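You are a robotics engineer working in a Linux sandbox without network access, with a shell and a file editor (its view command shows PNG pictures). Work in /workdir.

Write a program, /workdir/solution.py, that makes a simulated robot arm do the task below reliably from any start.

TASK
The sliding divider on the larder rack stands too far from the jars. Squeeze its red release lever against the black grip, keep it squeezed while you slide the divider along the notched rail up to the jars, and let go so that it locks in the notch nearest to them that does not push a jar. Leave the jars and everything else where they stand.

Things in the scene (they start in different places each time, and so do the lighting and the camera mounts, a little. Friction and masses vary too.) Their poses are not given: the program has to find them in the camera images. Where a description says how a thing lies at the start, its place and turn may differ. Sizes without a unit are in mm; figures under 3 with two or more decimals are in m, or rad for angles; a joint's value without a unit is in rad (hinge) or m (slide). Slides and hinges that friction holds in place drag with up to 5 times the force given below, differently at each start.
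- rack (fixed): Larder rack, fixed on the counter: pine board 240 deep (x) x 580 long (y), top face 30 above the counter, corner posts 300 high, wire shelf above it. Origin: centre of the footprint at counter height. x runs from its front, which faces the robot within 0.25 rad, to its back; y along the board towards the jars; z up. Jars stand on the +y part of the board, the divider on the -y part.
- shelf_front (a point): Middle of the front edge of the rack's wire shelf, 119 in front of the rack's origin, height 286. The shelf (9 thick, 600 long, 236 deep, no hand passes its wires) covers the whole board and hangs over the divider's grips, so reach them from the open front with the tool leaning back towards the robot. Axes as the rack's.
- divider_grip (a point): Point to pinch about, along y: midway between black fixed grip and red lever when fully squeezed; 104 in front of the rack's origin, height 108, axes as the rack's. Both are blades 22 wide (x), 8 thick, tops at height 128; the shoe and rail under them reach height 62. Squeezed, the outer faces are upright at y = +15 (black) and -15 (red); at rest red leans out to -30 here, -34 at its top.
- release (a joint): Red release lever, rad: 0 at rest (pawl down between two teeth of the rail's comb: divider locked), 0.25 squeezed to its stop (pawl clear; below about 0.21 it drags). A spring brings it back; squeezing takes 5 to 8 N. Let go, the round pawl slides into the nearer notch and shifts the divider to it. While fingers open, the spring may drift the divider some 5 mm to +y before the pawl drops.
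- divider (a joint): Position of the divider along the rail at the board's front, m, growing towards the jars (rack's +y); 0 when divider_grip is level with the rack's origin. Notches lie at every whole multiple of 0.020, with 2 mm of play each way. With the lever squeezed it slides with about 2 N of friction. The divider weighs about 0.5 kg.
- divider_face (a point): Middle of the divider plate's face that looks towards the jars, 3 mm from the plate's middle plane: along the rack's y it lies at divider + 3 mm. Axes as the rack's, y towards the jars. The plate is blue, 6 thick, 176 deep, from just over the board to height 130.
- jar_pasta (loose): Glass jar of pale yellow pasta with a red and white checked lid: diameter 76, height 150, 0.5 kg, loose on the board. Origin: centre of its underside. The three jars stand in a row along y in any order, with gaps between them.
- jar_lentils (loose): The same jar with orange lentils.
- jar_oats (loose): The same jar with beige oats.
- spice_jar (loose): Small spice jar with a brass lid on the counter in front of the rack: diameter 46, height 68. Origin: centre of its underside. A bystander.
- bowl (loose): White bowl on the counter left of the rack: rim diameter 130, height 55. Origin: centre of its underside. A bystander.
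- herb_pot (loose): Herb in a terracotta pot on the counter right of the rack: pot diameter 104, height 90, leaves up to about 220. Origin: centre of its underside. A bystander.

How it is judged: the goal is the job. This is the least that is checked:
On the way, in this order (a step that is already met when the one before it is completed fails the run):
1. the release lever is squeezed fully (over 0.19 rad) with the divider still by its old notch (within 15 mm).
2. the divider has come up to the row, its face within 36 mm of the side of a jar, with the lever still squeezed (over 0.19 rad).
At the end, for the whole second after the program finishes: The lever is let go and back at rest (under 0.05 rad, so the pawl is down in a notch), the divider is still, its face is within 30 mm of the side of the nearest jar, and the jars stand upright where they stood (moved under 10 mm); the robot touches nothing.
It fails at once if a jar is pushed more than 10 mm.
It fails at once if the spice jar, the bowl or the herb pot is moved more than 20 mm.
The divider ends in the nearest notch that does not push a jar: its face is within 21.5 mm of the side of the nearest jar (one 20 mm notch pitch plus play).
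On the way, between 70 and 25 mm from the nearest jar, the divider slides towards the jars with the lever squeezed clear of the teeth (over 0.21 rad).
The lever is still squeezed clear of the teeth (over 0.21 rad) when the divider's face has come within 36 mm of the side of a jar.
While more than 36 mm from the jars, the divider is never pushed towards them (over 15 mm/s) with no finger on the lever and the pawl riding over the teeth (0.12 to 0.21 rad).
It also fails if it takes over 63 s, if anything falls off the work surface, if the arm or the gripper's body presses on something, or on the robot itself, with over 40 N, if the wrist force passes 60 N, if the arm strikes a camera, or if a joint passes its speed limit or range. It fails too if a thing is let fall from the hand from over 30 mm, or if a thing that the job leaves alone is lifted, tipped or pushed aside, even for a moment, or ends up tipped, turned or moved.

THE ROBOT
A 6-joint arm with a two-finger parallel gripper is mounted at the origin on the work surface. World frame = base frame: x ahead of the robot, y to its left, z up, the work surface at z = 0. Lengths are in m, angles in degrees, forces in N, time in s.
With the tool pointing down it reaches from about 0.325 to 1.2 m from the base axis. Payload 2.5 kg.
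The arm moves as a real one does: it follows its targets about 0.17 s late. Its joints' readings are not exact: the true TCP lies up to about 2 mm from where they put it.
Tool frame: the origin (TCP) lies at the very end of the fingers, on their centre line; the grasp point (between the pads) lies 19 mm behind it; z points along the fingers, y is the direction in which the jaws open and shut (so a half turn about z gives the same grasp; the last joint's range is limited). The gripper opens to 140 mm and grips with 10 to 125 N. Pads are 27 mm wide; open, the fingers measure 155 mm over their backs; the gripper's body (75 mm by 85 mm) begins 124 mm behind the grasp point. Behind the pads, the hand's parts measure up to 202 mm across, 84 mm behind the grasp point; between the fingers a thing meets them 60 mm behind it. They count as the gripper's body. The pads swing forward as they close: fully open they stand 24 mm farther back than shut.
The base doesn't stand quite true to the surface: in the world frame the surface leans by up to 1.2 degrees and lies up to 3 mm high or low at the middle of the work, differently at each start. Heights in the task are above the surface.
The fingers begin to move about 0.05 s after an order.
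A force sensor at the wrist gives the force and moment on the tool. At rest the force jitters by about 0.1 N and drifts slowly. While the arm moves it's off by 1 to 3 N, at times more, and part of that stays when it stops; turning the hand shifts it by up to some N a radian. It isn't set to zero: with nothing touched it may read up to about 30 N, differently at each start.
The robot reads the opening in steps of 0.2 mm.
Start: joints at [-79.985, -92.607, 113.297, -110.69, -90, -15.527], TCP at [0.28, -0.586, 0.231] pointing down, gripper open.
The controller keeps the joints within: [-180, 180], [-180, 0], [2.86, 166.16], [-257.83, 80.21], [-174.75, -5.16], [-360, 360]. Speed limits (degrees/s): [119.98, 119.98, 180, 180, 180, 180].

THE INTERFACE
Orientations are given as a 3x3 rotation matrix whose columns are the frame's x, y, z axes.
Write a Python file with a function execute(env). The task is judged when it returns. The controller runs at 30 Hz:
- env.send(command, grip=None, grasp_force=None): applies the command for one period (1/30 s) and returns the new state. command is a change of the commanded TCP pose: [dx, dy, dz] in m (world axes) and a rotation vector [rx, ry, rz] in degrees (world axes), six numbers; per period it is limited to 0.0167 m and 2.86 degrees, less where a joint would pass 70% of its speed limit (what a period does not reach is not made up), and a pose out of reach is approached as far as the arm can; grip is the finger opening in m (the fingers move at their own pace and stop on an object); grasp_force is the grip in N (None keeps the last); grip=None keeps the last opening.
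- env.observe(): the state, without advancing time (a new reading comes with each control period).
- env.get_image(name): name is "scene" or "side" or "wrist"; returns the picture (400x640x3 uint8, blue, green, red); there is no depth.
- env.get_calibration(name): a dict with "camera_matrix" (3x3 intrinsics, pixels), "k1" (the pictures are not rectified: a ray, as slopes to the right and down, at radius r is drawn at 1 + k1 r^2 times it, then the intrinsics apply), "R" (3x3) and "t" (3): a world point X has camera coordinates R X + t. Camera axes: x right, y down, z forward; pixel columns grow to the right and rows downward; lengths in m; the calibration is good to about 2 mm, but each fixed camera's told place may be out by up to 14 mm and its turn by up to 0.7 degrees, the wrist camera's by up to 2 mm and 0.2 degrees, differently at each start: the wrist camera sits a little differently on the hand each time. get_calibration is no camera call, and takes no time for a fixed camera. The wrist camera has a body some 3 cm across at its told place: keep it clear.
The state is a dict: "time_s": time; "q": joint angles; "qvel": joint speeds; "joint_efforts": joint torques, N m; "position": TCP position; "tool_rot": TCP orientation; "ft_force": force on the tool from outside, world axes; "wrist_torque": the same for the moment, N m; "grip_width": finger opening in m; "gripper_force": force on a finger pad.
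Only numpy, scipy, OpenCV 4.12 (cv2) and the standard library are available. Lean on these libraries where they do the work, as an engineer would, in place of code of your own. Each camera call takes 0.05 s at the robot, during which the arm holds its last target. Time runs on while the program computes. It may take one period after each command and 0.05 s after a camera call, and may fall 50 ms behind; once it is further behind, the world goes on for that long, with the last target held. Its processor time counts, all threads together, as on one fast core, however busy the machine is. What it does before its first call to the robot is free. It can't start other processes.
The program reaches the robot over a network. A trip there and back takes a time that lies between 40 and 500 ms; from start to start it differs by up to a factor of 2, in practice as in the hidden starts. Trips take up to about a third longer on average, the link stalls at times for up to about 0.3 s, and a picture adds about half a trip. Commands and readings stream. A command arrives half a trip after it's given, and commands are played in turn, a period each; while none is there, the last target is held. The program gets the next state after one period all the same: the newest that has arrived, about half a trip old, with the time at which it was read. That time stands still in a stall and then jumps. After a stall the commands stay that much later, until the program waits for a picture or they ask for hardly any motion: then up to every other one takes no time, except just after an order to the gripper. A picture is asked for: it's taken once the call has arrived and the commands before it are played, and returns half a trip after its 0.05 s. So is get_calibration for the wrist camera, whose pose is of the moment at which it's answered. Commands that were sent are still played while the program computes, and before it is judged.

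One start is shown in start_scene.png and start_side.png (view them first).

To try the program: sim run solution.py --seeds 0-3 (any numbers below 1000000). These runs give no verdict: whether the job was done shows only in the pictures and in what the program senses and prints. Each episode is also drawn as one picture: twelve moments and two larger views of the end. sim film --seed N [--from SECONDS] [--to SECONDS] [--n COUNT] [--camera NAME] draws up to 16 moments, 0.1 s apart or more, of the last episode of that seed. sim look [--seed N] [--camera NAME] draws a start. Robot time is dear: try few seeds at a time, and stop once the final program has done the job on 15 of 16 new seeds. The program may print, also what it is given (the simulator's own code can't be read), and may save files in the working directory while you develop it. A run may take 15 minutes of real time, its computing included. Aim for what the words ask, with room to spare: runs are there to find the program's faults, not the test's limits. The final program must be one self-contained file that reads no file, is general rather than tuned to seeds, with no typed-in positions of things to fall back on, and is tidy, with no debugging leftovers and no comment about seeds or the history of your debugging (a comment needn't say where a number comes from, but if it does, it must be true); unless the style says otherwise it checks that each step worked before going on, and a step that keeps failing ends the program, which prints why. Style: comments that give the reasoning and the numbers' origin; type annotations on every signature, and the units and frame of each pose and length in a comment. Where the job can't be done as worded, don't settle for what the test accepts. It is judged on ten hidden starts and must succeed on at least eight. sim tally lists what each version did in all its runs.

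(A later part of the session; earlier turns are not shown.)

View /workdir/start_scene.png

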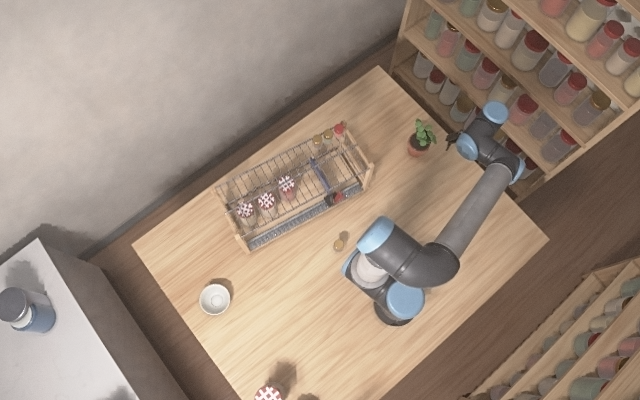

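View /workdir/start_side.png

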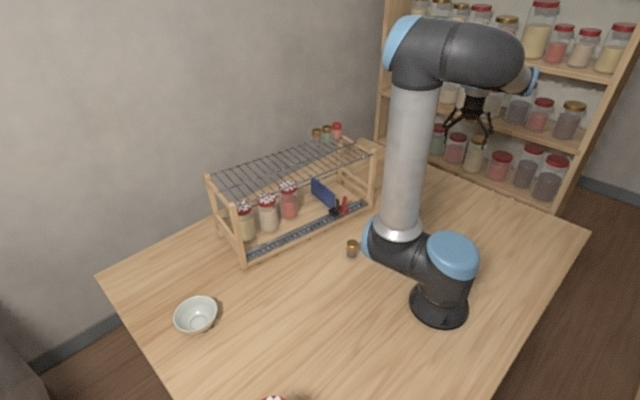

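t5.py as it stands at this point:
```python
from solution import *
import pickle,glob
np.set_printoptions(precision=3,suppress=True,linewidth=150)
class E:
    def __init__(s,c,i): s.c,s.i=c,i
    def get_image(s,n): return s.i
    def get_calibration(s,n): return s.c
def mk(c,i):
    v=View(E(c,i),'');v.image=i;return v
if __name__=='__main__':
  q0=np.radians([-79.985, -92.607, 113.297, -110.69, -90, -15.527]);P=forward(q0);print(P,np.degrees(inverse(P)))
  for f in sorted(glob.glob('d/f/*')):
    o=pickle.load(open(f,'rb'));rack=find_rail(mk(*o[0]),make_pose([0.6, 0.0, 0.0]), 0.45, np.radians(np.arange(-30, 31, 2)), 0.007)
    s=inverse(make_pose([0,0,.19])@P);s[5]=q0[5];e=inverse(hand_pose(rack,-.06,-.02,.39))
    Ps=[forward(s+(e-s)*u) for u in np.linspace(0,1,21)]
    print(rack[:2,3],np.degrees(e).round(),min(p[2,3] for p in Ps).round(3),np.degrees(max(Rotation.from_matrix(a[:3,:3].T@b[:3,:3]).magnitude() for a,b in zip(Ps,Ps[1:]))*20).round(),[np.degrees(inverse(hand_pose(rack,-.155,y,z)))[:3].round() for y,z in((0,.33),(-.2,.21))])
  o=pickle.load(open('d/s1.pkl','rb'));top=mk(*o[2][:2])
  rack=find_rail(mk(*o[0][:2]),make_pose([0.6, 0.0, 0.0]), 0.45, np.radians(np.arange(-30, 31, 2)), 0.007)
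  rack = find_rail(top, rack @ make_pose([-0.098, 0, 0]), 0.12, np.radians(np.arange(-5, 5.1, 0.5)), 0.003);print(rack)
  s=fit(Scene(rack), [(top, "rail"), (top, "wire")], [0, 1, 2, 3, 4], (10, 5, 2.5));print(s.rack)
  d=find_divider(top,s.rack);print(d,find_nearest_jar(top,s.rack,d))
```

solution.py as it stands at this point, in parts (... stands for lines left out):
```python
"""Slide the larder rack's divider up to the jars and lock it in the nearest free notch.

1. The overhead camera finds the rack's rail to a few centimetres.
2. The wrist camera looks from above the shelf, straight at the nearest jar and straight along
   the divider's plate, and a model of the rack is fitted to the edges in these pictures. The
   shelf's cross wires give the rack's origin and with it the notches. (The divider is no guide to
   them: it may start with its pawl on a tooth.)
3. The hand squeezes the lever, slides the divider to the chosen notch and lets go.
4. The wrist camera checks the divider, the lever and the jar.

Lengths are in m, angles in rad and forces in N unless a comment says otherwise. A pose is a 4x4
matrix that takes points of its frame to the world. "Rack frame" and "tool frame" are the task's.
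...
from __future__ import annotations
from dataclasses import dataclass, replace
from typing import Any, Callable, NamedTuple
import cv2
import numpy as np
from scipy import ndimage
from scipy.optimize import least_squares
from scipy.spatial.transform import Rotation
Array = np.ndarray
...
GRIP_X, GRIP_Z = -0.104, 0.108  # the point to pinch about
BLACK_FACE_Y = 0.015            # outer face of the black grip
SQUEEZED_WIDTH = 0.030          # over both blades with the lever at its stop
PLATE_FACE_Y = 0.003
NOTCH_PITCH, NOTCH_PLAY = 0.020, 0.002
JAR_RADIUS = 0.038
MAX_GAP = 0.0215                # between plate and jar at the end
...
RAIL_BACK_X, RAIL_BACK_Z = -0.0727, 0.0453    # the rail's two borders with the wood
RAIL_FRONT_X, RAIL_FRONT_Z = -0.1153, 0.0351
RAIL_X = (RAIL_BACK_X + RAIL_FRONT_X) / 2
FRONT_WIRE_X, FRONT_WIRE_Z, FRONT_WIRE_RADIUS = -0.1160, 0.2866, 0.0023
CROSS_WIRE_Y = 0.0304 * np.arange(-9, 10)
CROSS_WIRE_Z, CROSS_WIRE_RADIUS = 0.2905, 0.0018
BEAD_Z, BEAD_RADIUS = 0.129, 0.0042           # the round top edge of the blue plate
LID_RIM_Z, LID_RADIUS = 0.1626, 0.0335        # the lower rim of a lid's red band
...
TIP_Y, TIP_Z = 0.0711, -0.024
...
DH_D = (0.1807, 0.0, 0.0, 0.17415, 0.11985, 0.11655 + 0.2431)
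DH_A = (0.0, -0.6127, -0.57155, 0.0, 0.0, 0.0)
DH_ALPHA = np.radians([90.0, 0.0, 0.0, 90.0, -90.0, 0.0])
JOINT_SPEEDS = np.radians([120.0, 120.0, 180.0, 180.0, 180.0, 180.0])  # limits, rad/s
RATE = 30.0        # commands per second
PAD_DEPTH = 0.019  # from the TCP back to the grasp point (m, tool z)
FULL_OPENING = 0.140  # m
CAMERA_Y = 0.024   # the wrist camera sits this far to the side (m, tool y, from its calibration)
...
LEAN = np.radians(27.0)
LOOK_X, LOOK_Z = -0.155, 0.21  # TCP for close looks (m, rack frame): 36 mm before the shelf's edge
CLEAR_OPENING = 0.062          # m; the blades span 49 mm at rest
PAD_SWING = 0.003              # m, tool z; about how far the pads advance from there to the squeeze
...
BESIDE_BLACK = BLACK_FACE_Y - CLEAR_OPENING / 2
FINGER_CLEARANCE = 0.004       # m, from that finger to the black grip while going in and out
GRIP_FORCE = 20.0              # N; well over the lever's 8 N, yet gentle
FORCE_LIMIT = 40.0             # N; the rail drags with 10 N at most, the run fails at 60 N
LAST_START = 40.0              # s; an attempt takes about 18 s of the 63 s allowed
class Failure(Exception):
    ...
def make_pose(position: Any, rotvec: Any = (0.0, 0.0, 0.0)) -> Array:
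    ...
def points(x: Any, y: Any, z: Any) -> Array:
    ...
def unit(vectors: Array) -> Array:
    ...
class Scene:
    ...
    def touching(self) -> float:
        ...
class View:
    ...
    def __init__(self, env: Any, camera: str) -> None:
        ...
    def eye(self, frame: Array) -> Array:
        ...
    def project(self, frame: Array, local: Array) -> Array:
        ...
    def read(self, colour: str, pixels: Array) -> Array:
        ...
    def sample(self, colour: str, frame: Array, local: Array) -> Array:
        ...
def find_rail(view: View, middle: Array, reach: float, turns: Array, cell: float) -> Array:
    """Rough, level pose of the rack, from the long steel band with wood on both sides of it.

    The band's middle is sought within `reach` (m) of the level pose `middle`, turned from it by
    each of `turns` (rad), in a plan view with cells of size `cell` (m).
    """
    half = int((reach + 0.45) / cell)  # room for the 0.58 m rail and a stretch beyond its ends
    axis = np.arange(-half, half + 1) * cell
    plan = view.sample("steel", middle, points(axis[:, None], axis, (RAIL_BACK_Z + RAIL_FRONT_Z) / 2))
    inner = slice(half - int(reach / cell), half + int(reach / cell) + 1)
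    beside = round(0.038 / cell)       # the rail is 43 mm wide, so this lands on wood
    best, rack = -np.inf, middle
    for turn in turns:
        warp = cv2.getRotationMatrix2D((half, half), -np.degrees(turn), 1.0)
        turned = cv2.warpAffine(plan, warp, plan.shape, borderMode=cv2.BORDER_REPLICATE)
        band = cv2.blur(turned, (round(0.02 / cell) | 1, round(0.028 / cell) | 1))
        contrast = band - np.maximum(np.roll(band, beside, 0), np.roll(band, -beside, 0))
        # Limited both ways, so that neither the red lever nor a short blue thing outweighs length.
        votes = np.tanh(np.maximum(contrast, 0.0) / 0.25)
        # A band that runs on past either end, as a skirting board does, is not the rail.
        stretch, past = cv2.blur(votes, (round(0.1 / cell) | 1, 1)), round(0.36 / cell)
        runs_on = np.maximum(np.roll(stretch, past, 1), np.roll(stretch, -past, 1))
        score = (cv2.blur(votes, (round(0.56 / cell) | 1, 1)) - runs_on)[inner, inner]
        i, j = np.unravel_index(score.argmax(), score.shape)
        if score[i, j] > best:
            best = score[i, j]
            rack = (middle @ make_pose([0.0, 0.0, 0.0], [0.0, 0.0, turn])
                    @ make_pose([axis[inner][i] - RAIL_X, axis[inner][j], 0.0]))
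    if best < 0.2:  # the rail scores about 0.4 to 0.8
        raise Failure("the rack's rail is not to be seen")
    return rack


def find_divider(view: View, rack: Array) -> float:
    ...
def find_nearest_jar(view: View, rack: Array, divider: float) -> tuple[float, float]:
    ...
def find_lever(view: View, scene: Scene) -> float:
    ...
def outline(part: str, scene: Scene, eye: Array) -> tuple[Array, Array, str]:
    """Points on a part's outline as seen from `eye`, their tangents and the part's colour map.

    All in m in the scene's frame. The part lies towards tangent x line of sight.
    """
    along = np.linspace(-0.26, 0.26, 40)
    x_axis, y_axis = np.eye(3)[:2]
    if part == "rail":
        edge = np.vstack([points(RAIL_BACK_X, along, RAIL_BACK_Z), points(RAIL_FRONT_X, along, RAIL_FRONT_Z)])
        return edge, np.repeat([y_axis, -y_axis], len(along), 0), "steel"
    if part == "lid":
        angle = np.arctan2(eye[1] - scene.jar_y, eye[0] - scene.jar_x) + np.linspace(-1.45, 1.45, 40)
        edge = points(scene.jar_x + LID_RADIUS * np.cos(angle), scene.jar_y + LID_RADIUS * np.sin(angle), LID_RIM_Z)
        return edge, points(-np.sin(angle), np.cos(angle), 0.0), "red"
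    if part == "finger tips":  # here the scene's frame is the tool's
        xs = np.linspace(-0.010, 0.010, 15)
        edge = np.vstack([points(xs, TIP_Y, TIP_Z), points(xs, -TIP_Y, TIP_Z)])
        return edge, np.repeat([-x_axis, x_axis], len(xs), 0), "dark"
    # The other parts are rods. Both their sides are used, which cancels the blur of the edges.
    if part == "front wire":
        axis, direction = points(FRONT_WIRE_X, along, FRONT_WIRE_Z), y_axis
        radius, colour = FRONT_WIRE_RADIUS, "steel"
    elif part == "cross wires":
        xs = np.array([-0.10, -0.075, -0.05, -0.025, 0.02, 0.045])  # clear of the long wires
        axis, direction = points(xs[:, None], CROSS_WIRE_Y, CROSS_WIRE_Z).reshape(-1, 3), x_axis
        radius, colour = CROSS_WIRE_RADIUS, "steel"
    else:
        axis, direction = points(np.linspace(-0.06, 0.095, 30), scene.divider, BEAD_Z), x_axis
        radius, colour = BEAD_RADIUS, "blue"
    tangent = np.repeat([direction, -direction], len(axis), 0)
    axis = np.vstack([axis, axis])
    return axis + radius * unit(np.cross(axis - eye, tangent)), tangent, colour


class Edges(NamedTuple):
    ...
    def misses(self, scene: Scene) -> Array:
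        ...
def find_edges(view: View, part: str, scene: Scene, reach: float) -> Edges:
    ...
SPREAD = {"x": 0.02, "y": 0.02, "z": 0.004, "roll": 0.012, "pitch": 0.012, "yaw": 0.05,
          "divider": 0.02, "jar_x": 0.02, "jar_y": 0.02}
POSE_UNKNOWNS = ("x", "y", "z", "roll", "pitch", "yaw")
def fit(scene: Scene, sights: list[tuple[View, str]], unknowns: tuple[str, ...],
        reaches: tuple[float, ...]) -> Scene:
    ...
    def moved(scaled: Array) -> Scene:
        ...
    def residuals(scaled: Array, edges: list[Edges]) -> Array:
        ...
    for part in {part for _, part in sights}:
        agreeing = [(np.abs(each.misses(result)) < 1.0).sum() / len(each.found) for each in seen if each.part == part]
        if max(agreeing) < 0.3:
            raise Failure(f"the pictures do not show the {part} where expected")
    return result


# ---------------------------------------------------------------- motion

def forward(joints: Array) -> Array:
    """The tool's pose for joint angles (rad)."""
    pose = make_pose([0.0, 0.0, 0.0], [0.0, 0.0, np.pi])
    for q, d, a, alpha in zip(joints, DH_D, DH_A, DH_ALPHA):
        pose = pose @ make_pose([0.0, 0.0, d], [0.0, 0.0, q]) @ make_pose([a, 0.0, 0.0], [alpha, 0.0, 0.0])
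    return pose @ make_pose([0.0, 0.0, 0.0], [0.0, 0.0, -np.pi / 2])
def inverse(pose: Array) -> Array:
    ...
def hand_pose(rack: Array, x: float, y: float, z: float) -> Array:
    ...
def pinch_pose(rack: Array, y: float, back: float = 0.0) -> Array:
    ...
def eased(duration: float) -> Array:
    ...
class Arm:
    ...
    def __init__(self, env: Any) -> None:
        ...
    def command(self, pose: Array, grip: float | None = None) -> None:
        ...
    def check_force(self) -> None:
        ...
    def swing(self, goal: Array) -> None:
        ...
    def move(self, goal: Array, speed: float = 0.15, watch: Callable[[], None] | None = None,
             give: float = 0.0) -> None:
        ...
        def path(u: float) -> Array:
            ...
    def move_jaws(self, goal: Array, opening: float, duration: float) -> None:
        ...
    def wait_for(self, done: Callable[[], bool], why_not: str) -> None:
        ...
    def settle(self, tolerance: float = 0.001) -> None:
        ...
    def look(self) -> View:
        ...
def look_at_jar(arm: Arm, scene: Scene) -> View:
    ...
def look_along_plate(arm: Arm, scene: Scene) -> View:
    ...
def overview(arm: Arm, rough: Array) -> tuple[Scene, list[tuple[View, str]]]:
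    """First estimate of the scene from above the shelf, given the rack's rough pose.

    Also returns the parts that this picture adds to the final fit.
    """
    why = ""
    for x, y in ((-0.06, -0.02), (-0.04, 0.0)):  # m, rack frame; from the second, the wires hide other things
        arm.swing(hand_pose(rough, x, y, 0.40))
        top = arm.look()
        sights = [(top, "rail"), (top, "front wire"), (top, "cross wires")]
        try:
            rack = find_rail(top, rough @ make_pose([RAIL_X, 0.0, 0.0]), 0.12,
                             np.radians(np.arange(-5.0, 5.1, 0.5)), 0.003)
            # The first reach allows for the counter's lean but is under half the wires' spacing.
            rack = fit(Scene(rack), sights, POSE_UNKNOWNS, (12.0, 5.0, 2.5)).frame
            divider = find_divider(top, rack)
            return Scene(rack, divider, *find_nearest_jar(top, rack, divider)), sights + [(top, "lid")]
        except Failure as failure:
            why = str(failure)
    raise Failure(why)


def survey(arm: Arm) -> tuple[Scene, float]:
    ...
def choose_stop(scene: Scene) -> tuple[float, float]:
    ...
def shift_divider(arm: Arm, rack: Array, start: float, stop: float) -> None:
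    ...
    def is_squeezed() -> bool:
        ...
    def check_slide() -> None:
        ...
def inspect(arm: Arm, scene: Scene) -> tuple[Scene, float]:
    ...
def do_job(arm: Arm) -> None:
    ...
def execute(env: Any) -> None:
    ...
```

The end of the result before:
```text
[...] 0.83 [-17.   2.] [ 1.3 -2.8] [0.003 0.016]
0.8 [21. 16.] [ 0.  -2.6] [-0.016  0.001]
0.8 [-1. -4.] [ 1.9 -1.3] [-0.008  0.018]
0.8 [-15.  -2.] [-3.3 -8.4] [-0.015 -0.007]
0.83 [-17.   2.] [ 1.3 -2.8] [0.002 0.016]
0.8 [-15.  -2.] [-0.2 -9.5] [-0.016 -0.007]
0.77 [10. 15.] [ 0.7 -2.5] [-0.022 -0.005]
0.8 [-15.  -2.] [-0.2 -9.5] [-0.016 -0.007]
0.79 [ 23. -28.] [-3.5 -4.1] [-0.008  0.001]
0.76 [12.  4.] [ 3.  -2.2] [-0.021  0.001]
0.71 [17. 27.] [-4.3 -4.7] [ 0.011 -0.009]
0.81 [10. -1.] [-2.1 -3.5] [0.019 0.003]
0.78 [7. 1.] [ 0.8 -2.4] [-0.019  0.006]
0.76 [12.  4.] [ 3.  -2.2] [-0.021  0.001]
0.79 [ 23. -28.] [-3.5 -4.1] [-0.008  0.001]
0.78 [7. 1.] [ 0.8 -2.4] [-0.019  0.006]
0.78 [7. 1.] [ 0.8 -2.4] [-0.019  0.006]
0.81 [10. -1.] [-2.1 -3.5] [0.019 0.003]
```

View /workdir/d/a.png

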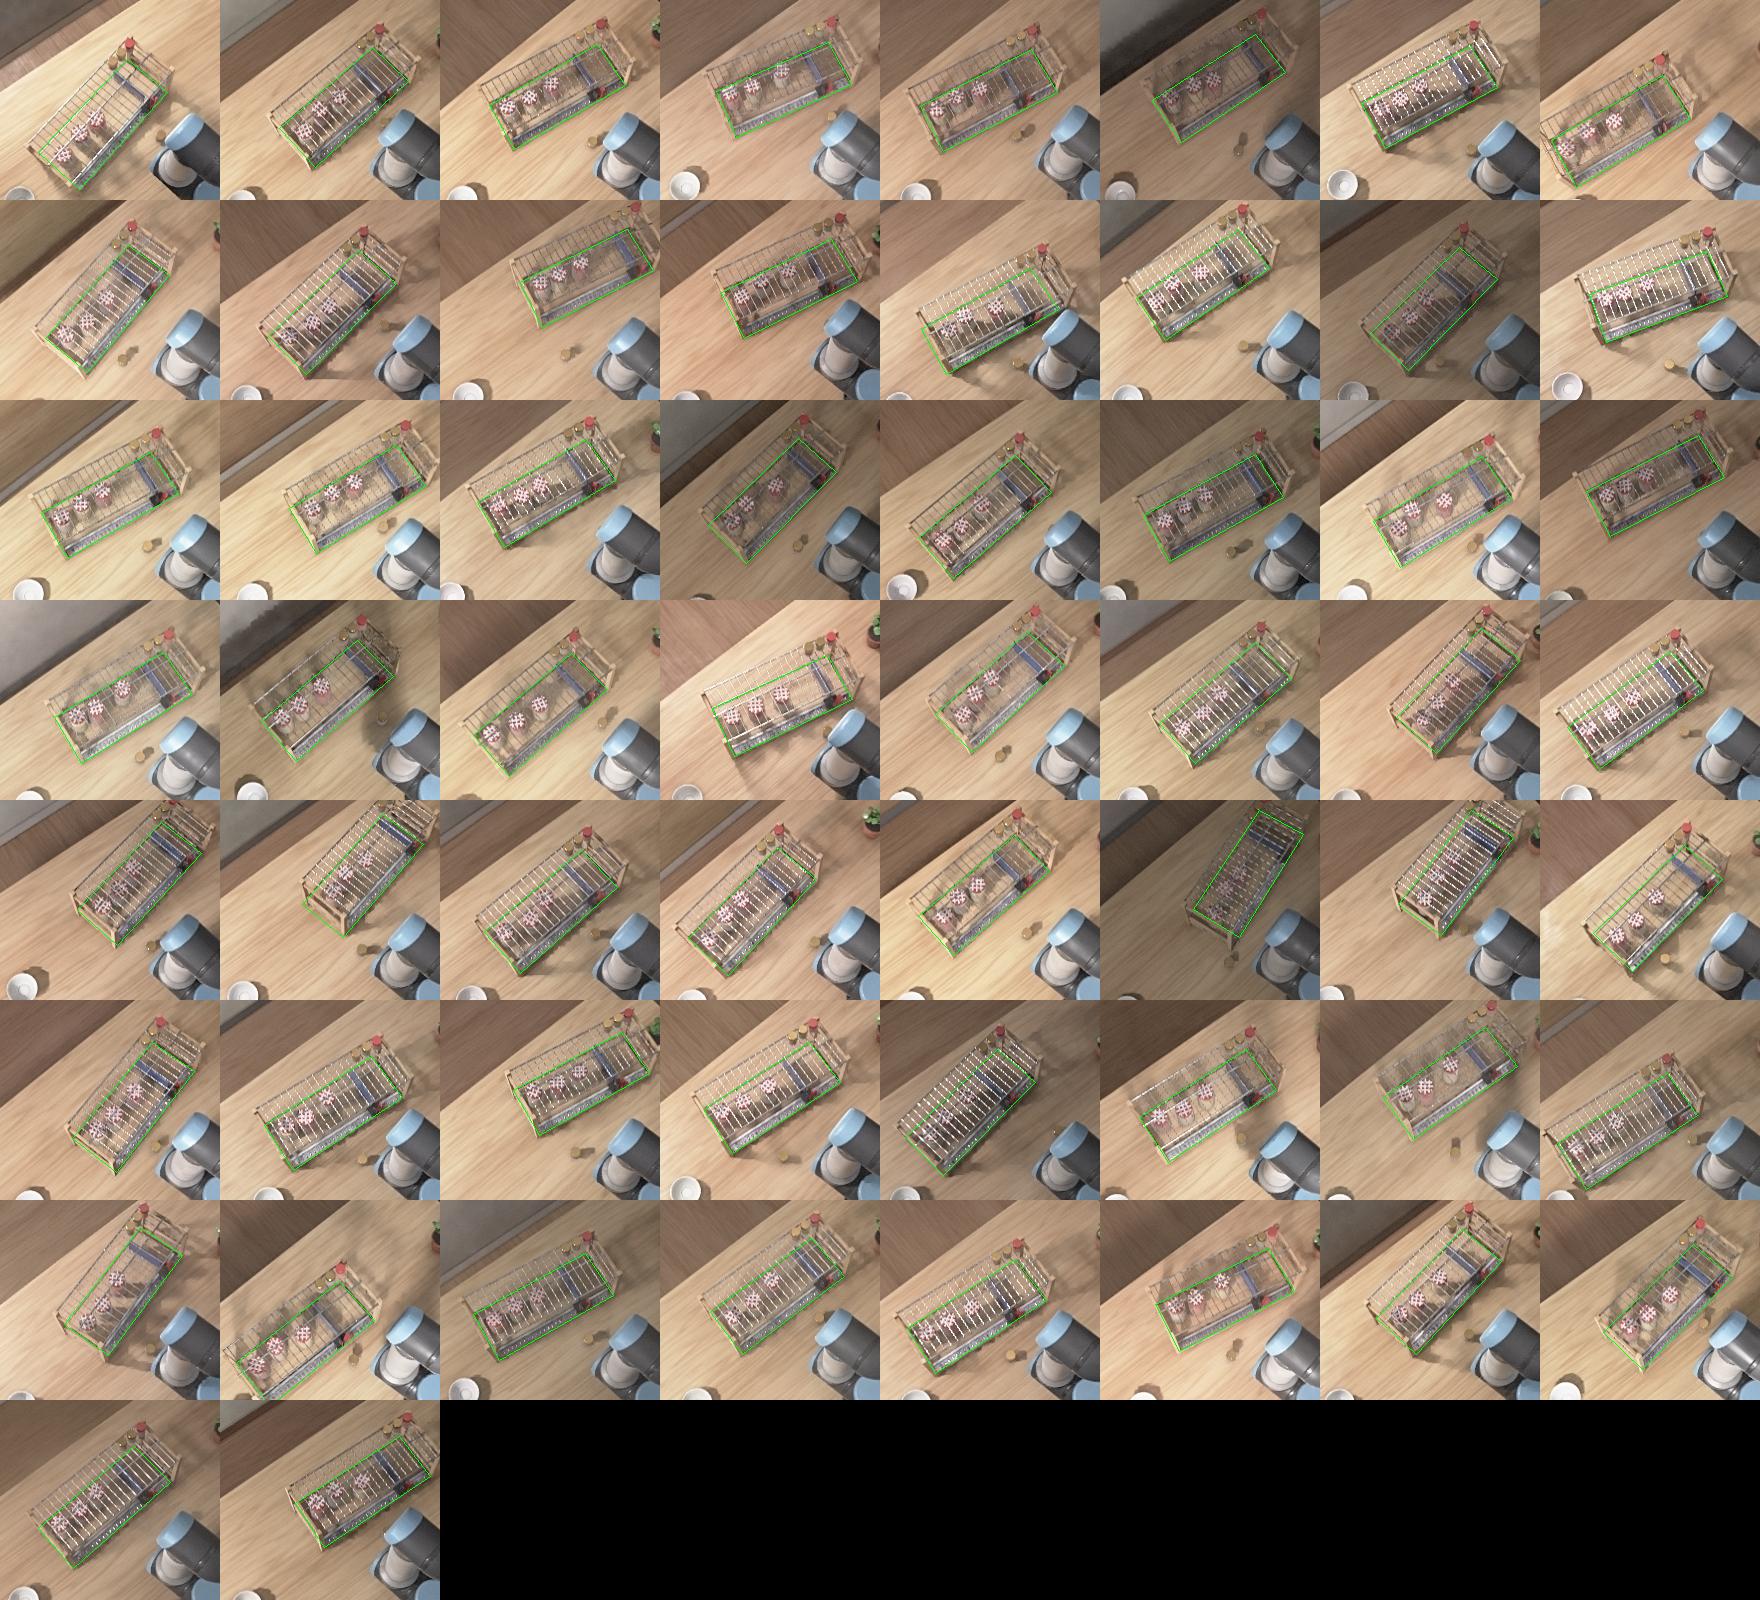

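```bash
cd /workdir; sed -i 's/round(0.56 \/ cell)/round(0.58 \/ cell)/' solution.py; cat > t20.py <<'E'
from t5 import *
import solution as S
T=np.radians(np.arange(-30.0, 31.0, 2.0));seen=set()
for f in sorted(glob.glob('d/old/*')):
    im,cal,log=pickle.load(open(f,'rb'))
    key=round(cal[0]['k1'],5)
    if len(im)==1 or key in seen: continue
    seen.add(key)
    r=find_rail(mk(cal[0],im[0][1]),make_pose([.5,0,0]),.33,T,.007);top=mk(cal[1],im[1][1])
    r2=find_rail(top, r @ make_pose([RAIL_X, 0.0, 0.0]), 0.12,np.radians(np.arange(-5.0, 5.1, 0.5)), 0.003)
    si=[(top, "rail"), (top, "front wire"), (top, "cross wires")]
    r3=fit(Scene(r2),si,POSE_UNKNOWNS,(12.,5.,2.5)).frame;o=[]
    for dy in (-.012,-.008,-.004,.004,.008,.012):
        try: o.append((np.linalg.inv(r3)@fit(Scene(r2@make_pose([0,dy,0])),si,POSE_UNKNOWNS,(12.,5.,2.5)).frame)[1,3]*1e3)
        except Failure: o.append(99)
    ys=np.arange(-.05,.05,.0005);xs=np.array([-0.10, -0.075, -0.05, -0.025, 0.02, 0.045])
    def ridge(y): 
        g=lambda d:top.sample('steel',r3,points(xs[:,None],y+d,CROSS_WIRE_Z));return np.median(g(0)-np.maximum(g(.005),g(-.005)),0)
    print(((np.linalg.inv(r3)@r2@[0,0,.29,1])[1]*1e3).round(1),np.round(o,1),ridge(.0304*np.array([-10,-9,9,10])))
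E
python3 t20.py; python3 t19.py | head -1
```

```text
3.8 [-0.  -0.  -0.  -0.  -0.1 99. ] [-0.002  0.194  0.124 -0.019]
[(0.54, 0.11), (0.52, 0.04), (0.56, 0.09), (0.56, 0.13), (0.52, 0.11), (0.51, 0.14), (0.56, 0.05), (0.57, 0.07), (0.48, 0.07), (0.48, 0.06), (0.56, 0.15), (0.61, 0.37), (0.39, 0.04), (0.57, 0.1), (0.42, 0.05), (0.5, 0.07), (0.51, 0.32), (0.5, 0.38), (0.54, 0.06), (0.47, 0.08), (0.49, 0.04), (0.51, 0.06), (0.47, 0.07), (0.59, 0.09), (0.44, 0.03), (0.49, 0.17), (0.47, 0.05), (0.47, 0.05), (0.42, 0.13), (0.42, 0.08), (0.51, 0.08), (0.43, 0.06), (0.54, 0.06), (0.46, 0.04), (0.41, 0.03), (0.4, 0.4), (0.54, 0.18), (0.41, 0.11), (0.43, 0.08), (0.53, 0.05), (0.51, 0.04), (0.48, 0.05), (0.57, 0.06), (0.52, 0.09), (0.41, 0.08), (0.51, 0.16), (0.54, 0.13), (0.38, 0.35), (0.48, 0.08), (0.51, 0.06), (0.39, 0.08), (0.43, 0.1), (0.51, 0.05), (0.53, 0.05), (0.43, 0.08), (0.55, 0.07), (0.38, 0.06), (0.52, 0.05)]
```

```bash
cd /workdir; sed -i "s/key=round(cal\[0\]\['k1'\],5)/key=round(cal[0]['t'][0],5)/" t20.py; python3 t20.py
```

```text
3.8 [-0.  -0.  -0.  -0.  -0.1 99. ] [-0.002  0.194  0.124 -0.019]
-1.4 [99. -0. -0.  0. -0.  0.] [-0.001  0.188  0.1   -0.013]
4.0 [-0.  0.  0.  0.  0. 99.] [-0.001  0.309  0.203 -0.017]
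-8.5 [-28.7  99.   -0.   -0.   -0.   -0. ] [ 0.002  0.174  0.138 -0.008]
-8.0 [-30.4 -10.3   0.    0.    0.    0. ] [ 0.     0.314  0.193 -0.018]
-3.7 [99.  0. -0. -0.  0.  0.] [ 0.002  0.234  0.263 -0.007]
-1.8 [99.  0.  0. -0.  0.  0.] [-0.009  0.172  0.084 -0.011]
-6.1 [-29.1   0.    0.    0.    0.    0. ] [-0.015  0.326  0.196 -0.011]
-2.5 [99.  0.  0.  0. -0. -0.] [-0.002  0.242  0.145 -0.016]
-0.6 [99. -0. -0. -0.  0. -0.] [-0.005  0.318  0.197 -0.013]
```

```bash
cd /workdir; python3 - <<'E'
s=open('solution.py').read()
def rep(a,b):
    global s
    assert s.count(a)==1,a
    s=s.replace(a,b)
rep('''# ---------------------------------------------------------------- motion
''','''def fit_rack(sights: list[tuple[View, str]], rough: Array) -> Array:
    """The rack's pose from its rail and wires in one picture from above, given its rough pose.

    A fit that is one wire out would misplace every notch, so both outermost wires must be there.
    """
    view = sights[0][0]
    xs = np.linspace(-0.10, 0.045, 12)[:, None, None]
    ends = points(xs, CROSS_WIRE_Y[[0, -1], None] + [-0.005, 0.0, 0.005], CROSS_WIRE_Z)
    for shift in (0.0, 0.015, -0.015):  # m, rack y; the fit pulls in from about 12 mm
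        try:
            rack = fit(Scene(rough @ make_pose([0.0, shift, 0.0])), sights, POSE_UNKNOWNS, (12.0, 5.0, 2.5)).frame
        except Failure:
            continue
        before, on, after = np.moveaxis(view.sample("steel", rack, ends), -1, 0)
        if np.median(on - np.maximum(before, after), 0).min() > 0.03:  # a wire gives about 0.1 to 0.3
            return rack
    raise Failure("the shelf's wires are not to be seen")


# ---------------------------------------------------------------- motion
''')
rep('''            rack = find_rail(top, rough @ make_pose([RAIL_X, 0.0, 0.0]), 0.12,
                             np.radians(np.arange(-5.0, 5.1, 0.5)), 0.003)
            # The first reach allows for the counter's lean but is under half the wires' spacing.
            rack = fit(Scene(rack), sights, POSE_UNKNOWNS, (12.0, 5.0, 2.5)).frame
''','''            rough = find_rail(top, rough @ make_pose([RAIL_X, 0.0, 0.0]), 0.12,
                              np.radians(np.arange(-5.0, 5.1, 0.5)), 0.003)
            rack = fit_rack(sights, rough)
''')
open('solution.py','w').write(s)
t=open('t20.py').read()
t=t.replace("fit(Scene(r2@make_pose([0,dy,0])),si,POSE_UNKNOWNS,(12.,5.,2.5)).frame","fit_rack(si,r2@make_pose([0,dy,0]))").replace("(-.012,-.008,-.004,.004,.008,.012)","(-.018,-.012,-.008,0,.008,.012,.018)")
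open('t20.py','w').write(t)
E
python3 t20.py; sim run solution.py --seeds 102,104 | grep -v drawn
```

```text
3.8 [-0.  -0.  -0.  -0.  -0.1 -0.   0. ] [-0.002  0.194  0.124 -0.019]
-1.4 [-0.  0. -0.  0. -0.  0.  0.] [-0.001  0.188  0.1   -0.013]
4.0 [ 0. -0.  0.  0.  0.  0.  0.] [-0.001  0.309  0.203 -0.017]
-8.5 [-0. -0. -0.  0. -0. -0. -0.] [ 0.002  0.174  0.138 -0.008]
-8.0 [0. 0. 0. 0. 0. 0. 0.] [ 0.     0.314  0.193 -0.018]
-3.7 [ 0. -0.  0. -0.  0.  0. -0.] [ 0.002  0.234  0.263 -0.007]
-1.8 [0. 0. 0. 0. 0. 0. 0.] [-0.009  0.172  0.084 -0.011]
-6.1 [0. 0. 0. 0. 0. 0. 0.] [-0.015  0.326  0.196 -0.011]
-2.5 [ 0. -0.  0.  0. -0. -0. -0.] [-0.002  0.242  0.145 -0.016]
-0.6 [-0. -0. -0.  0.  0. -0. -0.] [-0.005  0.318  0.197 -0.013]
seed 102: ran (30.66 s, 0.56 s of it while the program computed)
  peaks (forces smoothed over 0.04 s; joint_speed as a share of its limit): {'wrist_N': 13.62, 'joint_speed': 0.5}
  printed:
    Locked in the notch at -40 mm, 15.5 mm from the nearest jar, which is seen within 0.2 mm of where it stood.
seed 104: ran (33.05 s, 0.61 s of it while the program computed)
  peaks (forces smoothed over 0.04 s; joint_speed as a share of its limit): {'wrist_N': 18.81, 'joint_speed': 0.53}
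  printed:
    Locked in the notch at -20 mm, 7.9 mm from the nearest jar, which is seen within 0.1 mm of where it stood.
2 run
```

```bash
cd /workdir; sim run solution.py --seeds 300-307 | grep -v -e drawn -e printed:
```

```text
seed 300: ran (34.34 s, 0.62 s of it while the program computed)
  peaks (forces smoothed over 0.04 s; joint_speed as a share of its limit): {'wrist_N': 17.14, 'joint_speed': 0.52}
    Locked in the notch at -20 mm, 12.0 mm from the nearest jar, which is seen within 0.2 mm of where it stood.
seed 301: ran (31.57 s, 0.54 s of it while the program computed)
  peaks (forces smoothed over 0.04 s; joint_speed as a share of its limit): {'wrist_N': 12.24, 'joint_speed': 0.49}
    Locked in the notch at -20 mm, 2.9 mm from the nearest jar, which is seen within 0.6 mm of where it stood.
seed 302: ran (27.3 s, 0.44 s of it while the program computed)
  peaks (forces smoothed over 0.04 s; joint_speed as a share of its limit): {'wrist_N': 15.95, 'joint_speed': 0.53}
    Locked in the notch at -60 mm, 16.0 mm from the nearest jar, which is seen within 0.1 mm of where it stood.
seed 303: ran (28.75 s, 0.49 s of it while the program computed)
  peaks (forces smoothed over 0.04 s; joint_speed as a share of its limit): {'wrist_N': 8.93, 'joint_speed': 0.48}
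    Locked in the notch at -40 mm, 15.6 mm from the nearest jar, which is seen within 0.3 mm of where it stood.
seed 304: ran (30.41 s, 0.37 s of it while the program computed)
  peaks (forces smoothed over 0.04 s; joint_speed as a share of its limit): {'wrist_N': 17.71, 'joint_speed': 0.51}
    Locked in the notch at -60 mm, 11.1 mm from the nearest jar, which is seen within 0.5 mm of where it stood.
seed 305: ran (29.25 s, 0.37 s of it while the program computed)
  peaks (forces smoothed over 0.04 s; joint_speed as a share of its limit): {'wrist_N': 13.68, 'joint_speed': 0.47}
    Locked in the notch at -60 mm, 10.1 mm from the nearest jar, which is seen within 0.6 mm of where it stood.
seed 306: ran (28.52 s, 0.48 s of it while the program computed)
  peaks (forces smoothed over 0.04 s; joint_speed as a share of its limit): {'wrist_N': 15.32, 'joint_speed': 0.44}
    Locked in the notch at -60 mm, 14.1 mm from the nearest jar, which is seen within 0.4 mm of where it stood.
seed 307: ran (29.37 s, 0.34 s of it while the program computed)
  peaks (forces smoothed over 0.04 s; joint_speed as a share of its limit): {'wrist_N': 12.5, 'joint_speed': 0.45}
    Locked in the notch at -60 mm, 14.0 mm from the nearest jar, which is seen within 0.4 mm of where it stood.
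8 run
```

```bash
cd /workdir; sim run solution.py --seeds 308-315 | grep -v -e drawn -e printed: ; sim tally | tail -12; python3 - <<'E'
import cv2,glob,numpy as np,os
I=[]
for s in range(300,316):
    f=max(glob.glob('pics/film_*_%d.png'%s),key=os.path.getmtime);i=cv2.imread(f)[675:,:600];I.append(cv2.rotate(i,cv2.ROTATE_180)[60:330,150:450])
cv2.imwrite('d/a.png',cv2.resize(np.vstack([np.hstack(I[i:i+4]) for i in range(0,16,4)]),None,fx=1.5,fy=1.5,interpolation=cv2.INTER_CUBIC))
E
```

View /workdir/d/a.png

```text
seed 308: ran (29.52 s, 0.45 s of it while the program computed)
  peaks (forces smoothed over 0.04 s; joint_speed as a share of its limit): {'wrist_N': 19.35, 'joint_speed': 0.5}
    Locked in the notch at -40 mm, 11.6 mm from the nearest jar, which is seen within 0.4 mm of where it stood.
seed 309: ran (32.02 s, 0.37 s of it while the program computed)
  peaks (forces smoothed over 0.04 s; joint_speed as a share of its limit): {'wrist_N': 9.56, 'joint_speed': 0.44}
    Locked in the notch at -40 mm, 17.7 mm from the nearest jar, which is seen within 0.6 mm of where it stood.
seed 310: ran (10.64 s, 0.68 s of it while the program computed)
  peaks (forces smoothed over 0.04 s; joint_speed as a share of its limit): {'wrist_N': 1.53, 'joint_speed': 0.5}
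    Stopped: the shelf's wires are not to be seen.
seed 311: ran (28.39 s, 0.4 s of it while the program computed)
  peaks (forces smoothed over 0.04 s; joint_speed as a share of its limit): {'wrist_N': 12.95, 'joint_speed': 0.48}
    Locked in the notch at -60 mm, 14.6 mm from the nearest jar, which is seen within 0.3 mm of where it stood.
seed 312: ran (30.53 s, 0.44 s of it while the program computed)
  peaks (forces smoothed over 0.04 s; joint_speed as a share of its limit): {'wrist_N': 13.88, 'joint_speed': 0.5}
    Locked in the notch at -40 mm, 4.9 mm from the nearest jar, which is seen within 0.2 mm of where it stood.
seed 313: ran (30.91 s, 0.37 s of it while the program computed)
  peaks (forces smoothed over 0.04 s; joint_speed as a share of its limit): {'wrist_N': 12.05, 'joint_speed': 0.53}
    Locked in the notch at -20 mm, 15.8 mm from the nearest jar, which is seen within 0.2 mm of where it stood.
seed 314: ran (28.23 s, 0.32 s of it while the program computed)
  peaks (forces smoothed over 0.04 s; joint_speed as a share of its limit): {'wrist_N': 11.27, 'joint_speed': 0.51}
    Locked in the notch at -20 mm, 7.7 mm from the nearest jar, which is seen within 0.4 mm of where it stood.
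seed 315: ran (31.15 s, 0.36 s of it while the program computed)
  peaks (forces smoothed over 0.04 s; joint_speed as a share of its limit): {'wrist_N': 11.4, 'joint_speed': 0.49}
    Locked in the notch at -40 mm, 2.2 mm from the nearest jar, which is seen within 0.4 mm of where it stood.
8 run
version 3, probe.py: 1 runs, on seeds 1; peak wrist force 1 N, highest fall 0 mm, largest shift of a thing to be left alone 0 mm
version 4, probe2.py: 16 runs, on seeds 0-15; peak wrist force 0 N, highest fall 0 mm, largest shift of a thing to be left alone 0 mm
version 5, dev.py: 4 runs, on seeds 4-7; peak wrist force 2 N, highest fall 0 mm, largest shift of a thing to be left alone 0 mm
version 6, dev.py: 2 runs, on seeds 4,7; peak wrist force 19 N, highest fall 0 mm, largest shift of a thing to be left alone 0 mm
version 7, dev.py: 5 runs, on seeds 1,4,8-9,12; peak wrist force 35 N, highest fall 0 mm, largest shift of a thing to be left alone 0 mm
version 8, dev.py: 4 runs, on seeds 1,3,8,13; peak wrist force 20 N, highest fall 0 mm, largest shift of a thing to be left alone 0 mm
version 9, fa.py: 1 runs, on seeds 13; peak wrist force 9 N, highest fall 0 mm, largest shift of a thing to be left alone 0 mm
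version 10, fb.py: 1 runs, on seeds 13; peak wrist force 12 N, highest fall 0 mm, largest shift of a thing to be left alone 0 mm
version 11, fc.py: 1 runs, on seeds 3; peak wrist force 20 N, highest fall 0 mm, largest shift of a thing to be left alone 0 mm
version 12, solution.py: 8 runs, on seeds 100-107; peak wrist force 17 N, highest fall 0 mm, largest shift of a thing to be left alone 0 mm
version 13, dev.py: 2 runs, on seeds 102,104; peak wrist force 4 N, highest fall 0 mm, largest shift of a thing to be left alone 0 mm
version 14, solution.py as it stands: 18 runs, on seeds 102,104,300-315; peak wrist force 19 N, highest fall 0 mm, largest shift of a thing to be left alone 0 mm
```

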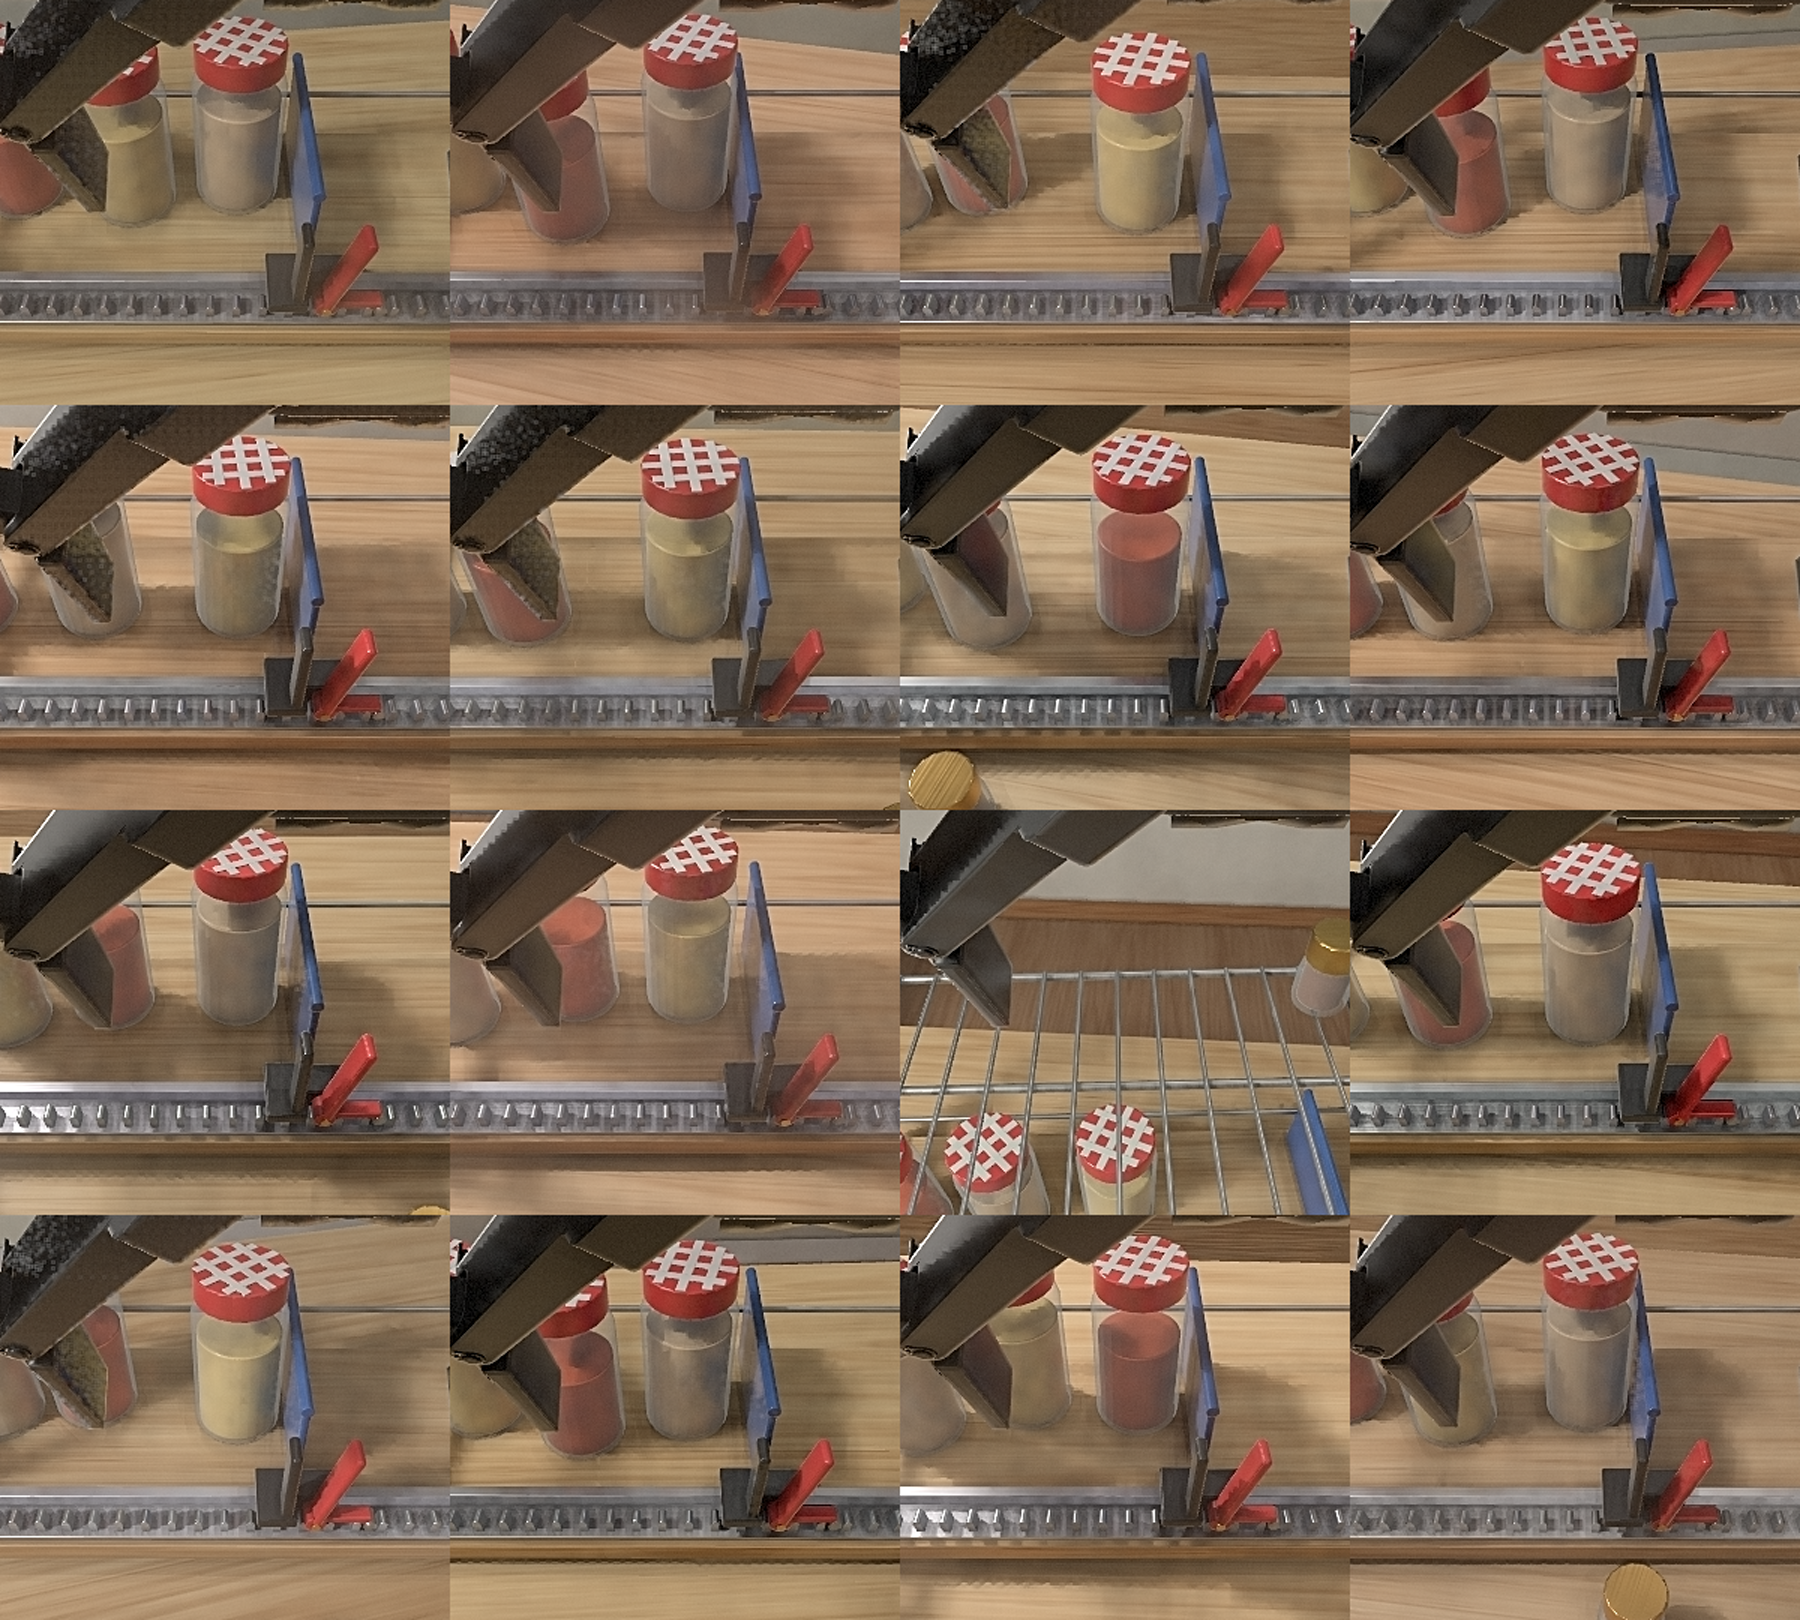

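```bash
cd /workdir; python3 - <<'E'
import cv2,glob,numpy as np,os
f=max(glob.glob('pics/film_*_310.png'),key=os.path.getmtime);i=cv2.imread(f)[675:,:600];i=cv2.rotate(i,cv2.ROTATE_180)
b,g,r=cv2.split(np.log(cv2.GaussianBlur(i.astype(np.float32),(0,0),.7)+8))
cv2.imwrite('d/a.png',cv2.resize(np.vstack([i,cv2.cvtColor((128+(b-r+.3)*300).clip(0,255).astype(np.uint8),cv2.COLOR_GRAY2BGR)]),None,fx=2,fy=2,interpolation=cv2.INTER_CUBIC))
E
grep -n -i -e seed -e DBG -e "open(" solution.py; sim tally | head -4
```

View /workdir/d/a.png

```text
versions 1-2: 2 runs
version 3, probe.py: 1 runs, on seeds 1; peak wrist force 1 N, highest fall 0 mm, largest shift of a thing to be left alone 0 mm
version 4, probe2.py: 16 runs, on seeds 0-15; peak wrist force 0 N, highest fall 0 mm, largest shift of a thing to be left alone 0 mm
version 5, dev.py: 4 runs, on seeds 4-7; peak wrist force 2 N, highest fall 0 mm, largest shift of a thing to be left alone 0 mm
```

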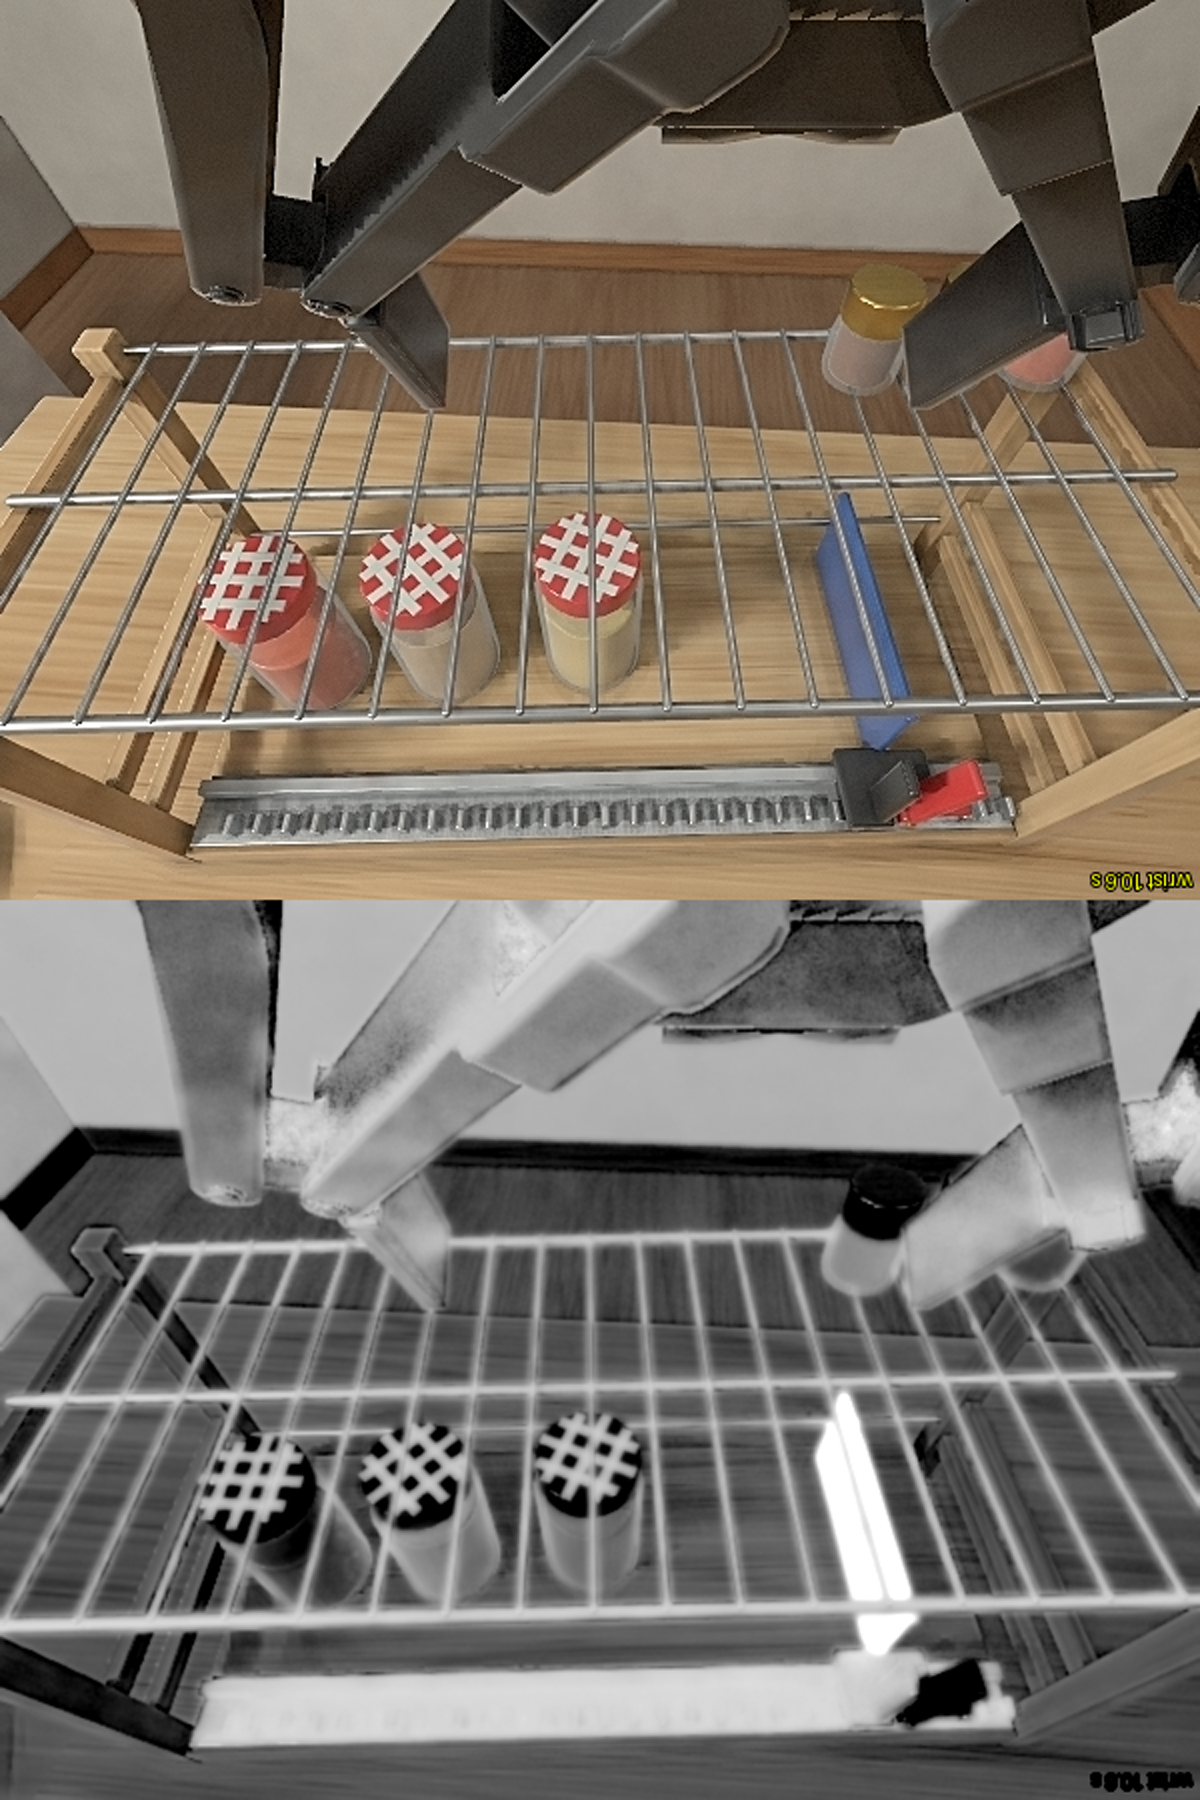

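```bash
cd /workdir; mkdir -p scratch; for f in *.py *.txt d; do [ $f != solution.py ] && mv $f scratch/; done; rm -rf __pycache__; ls; sim tally | tail -1
```

```text
pics
scratch
solution.py
start_scene.png
start_side.png
version 14, solution.py as it stands: 18 runs, on seeds 102,104,300-315; peak wrist force 19 N, highest fall 0 mm, largest shift of a thing to be left alone 0 mm
```

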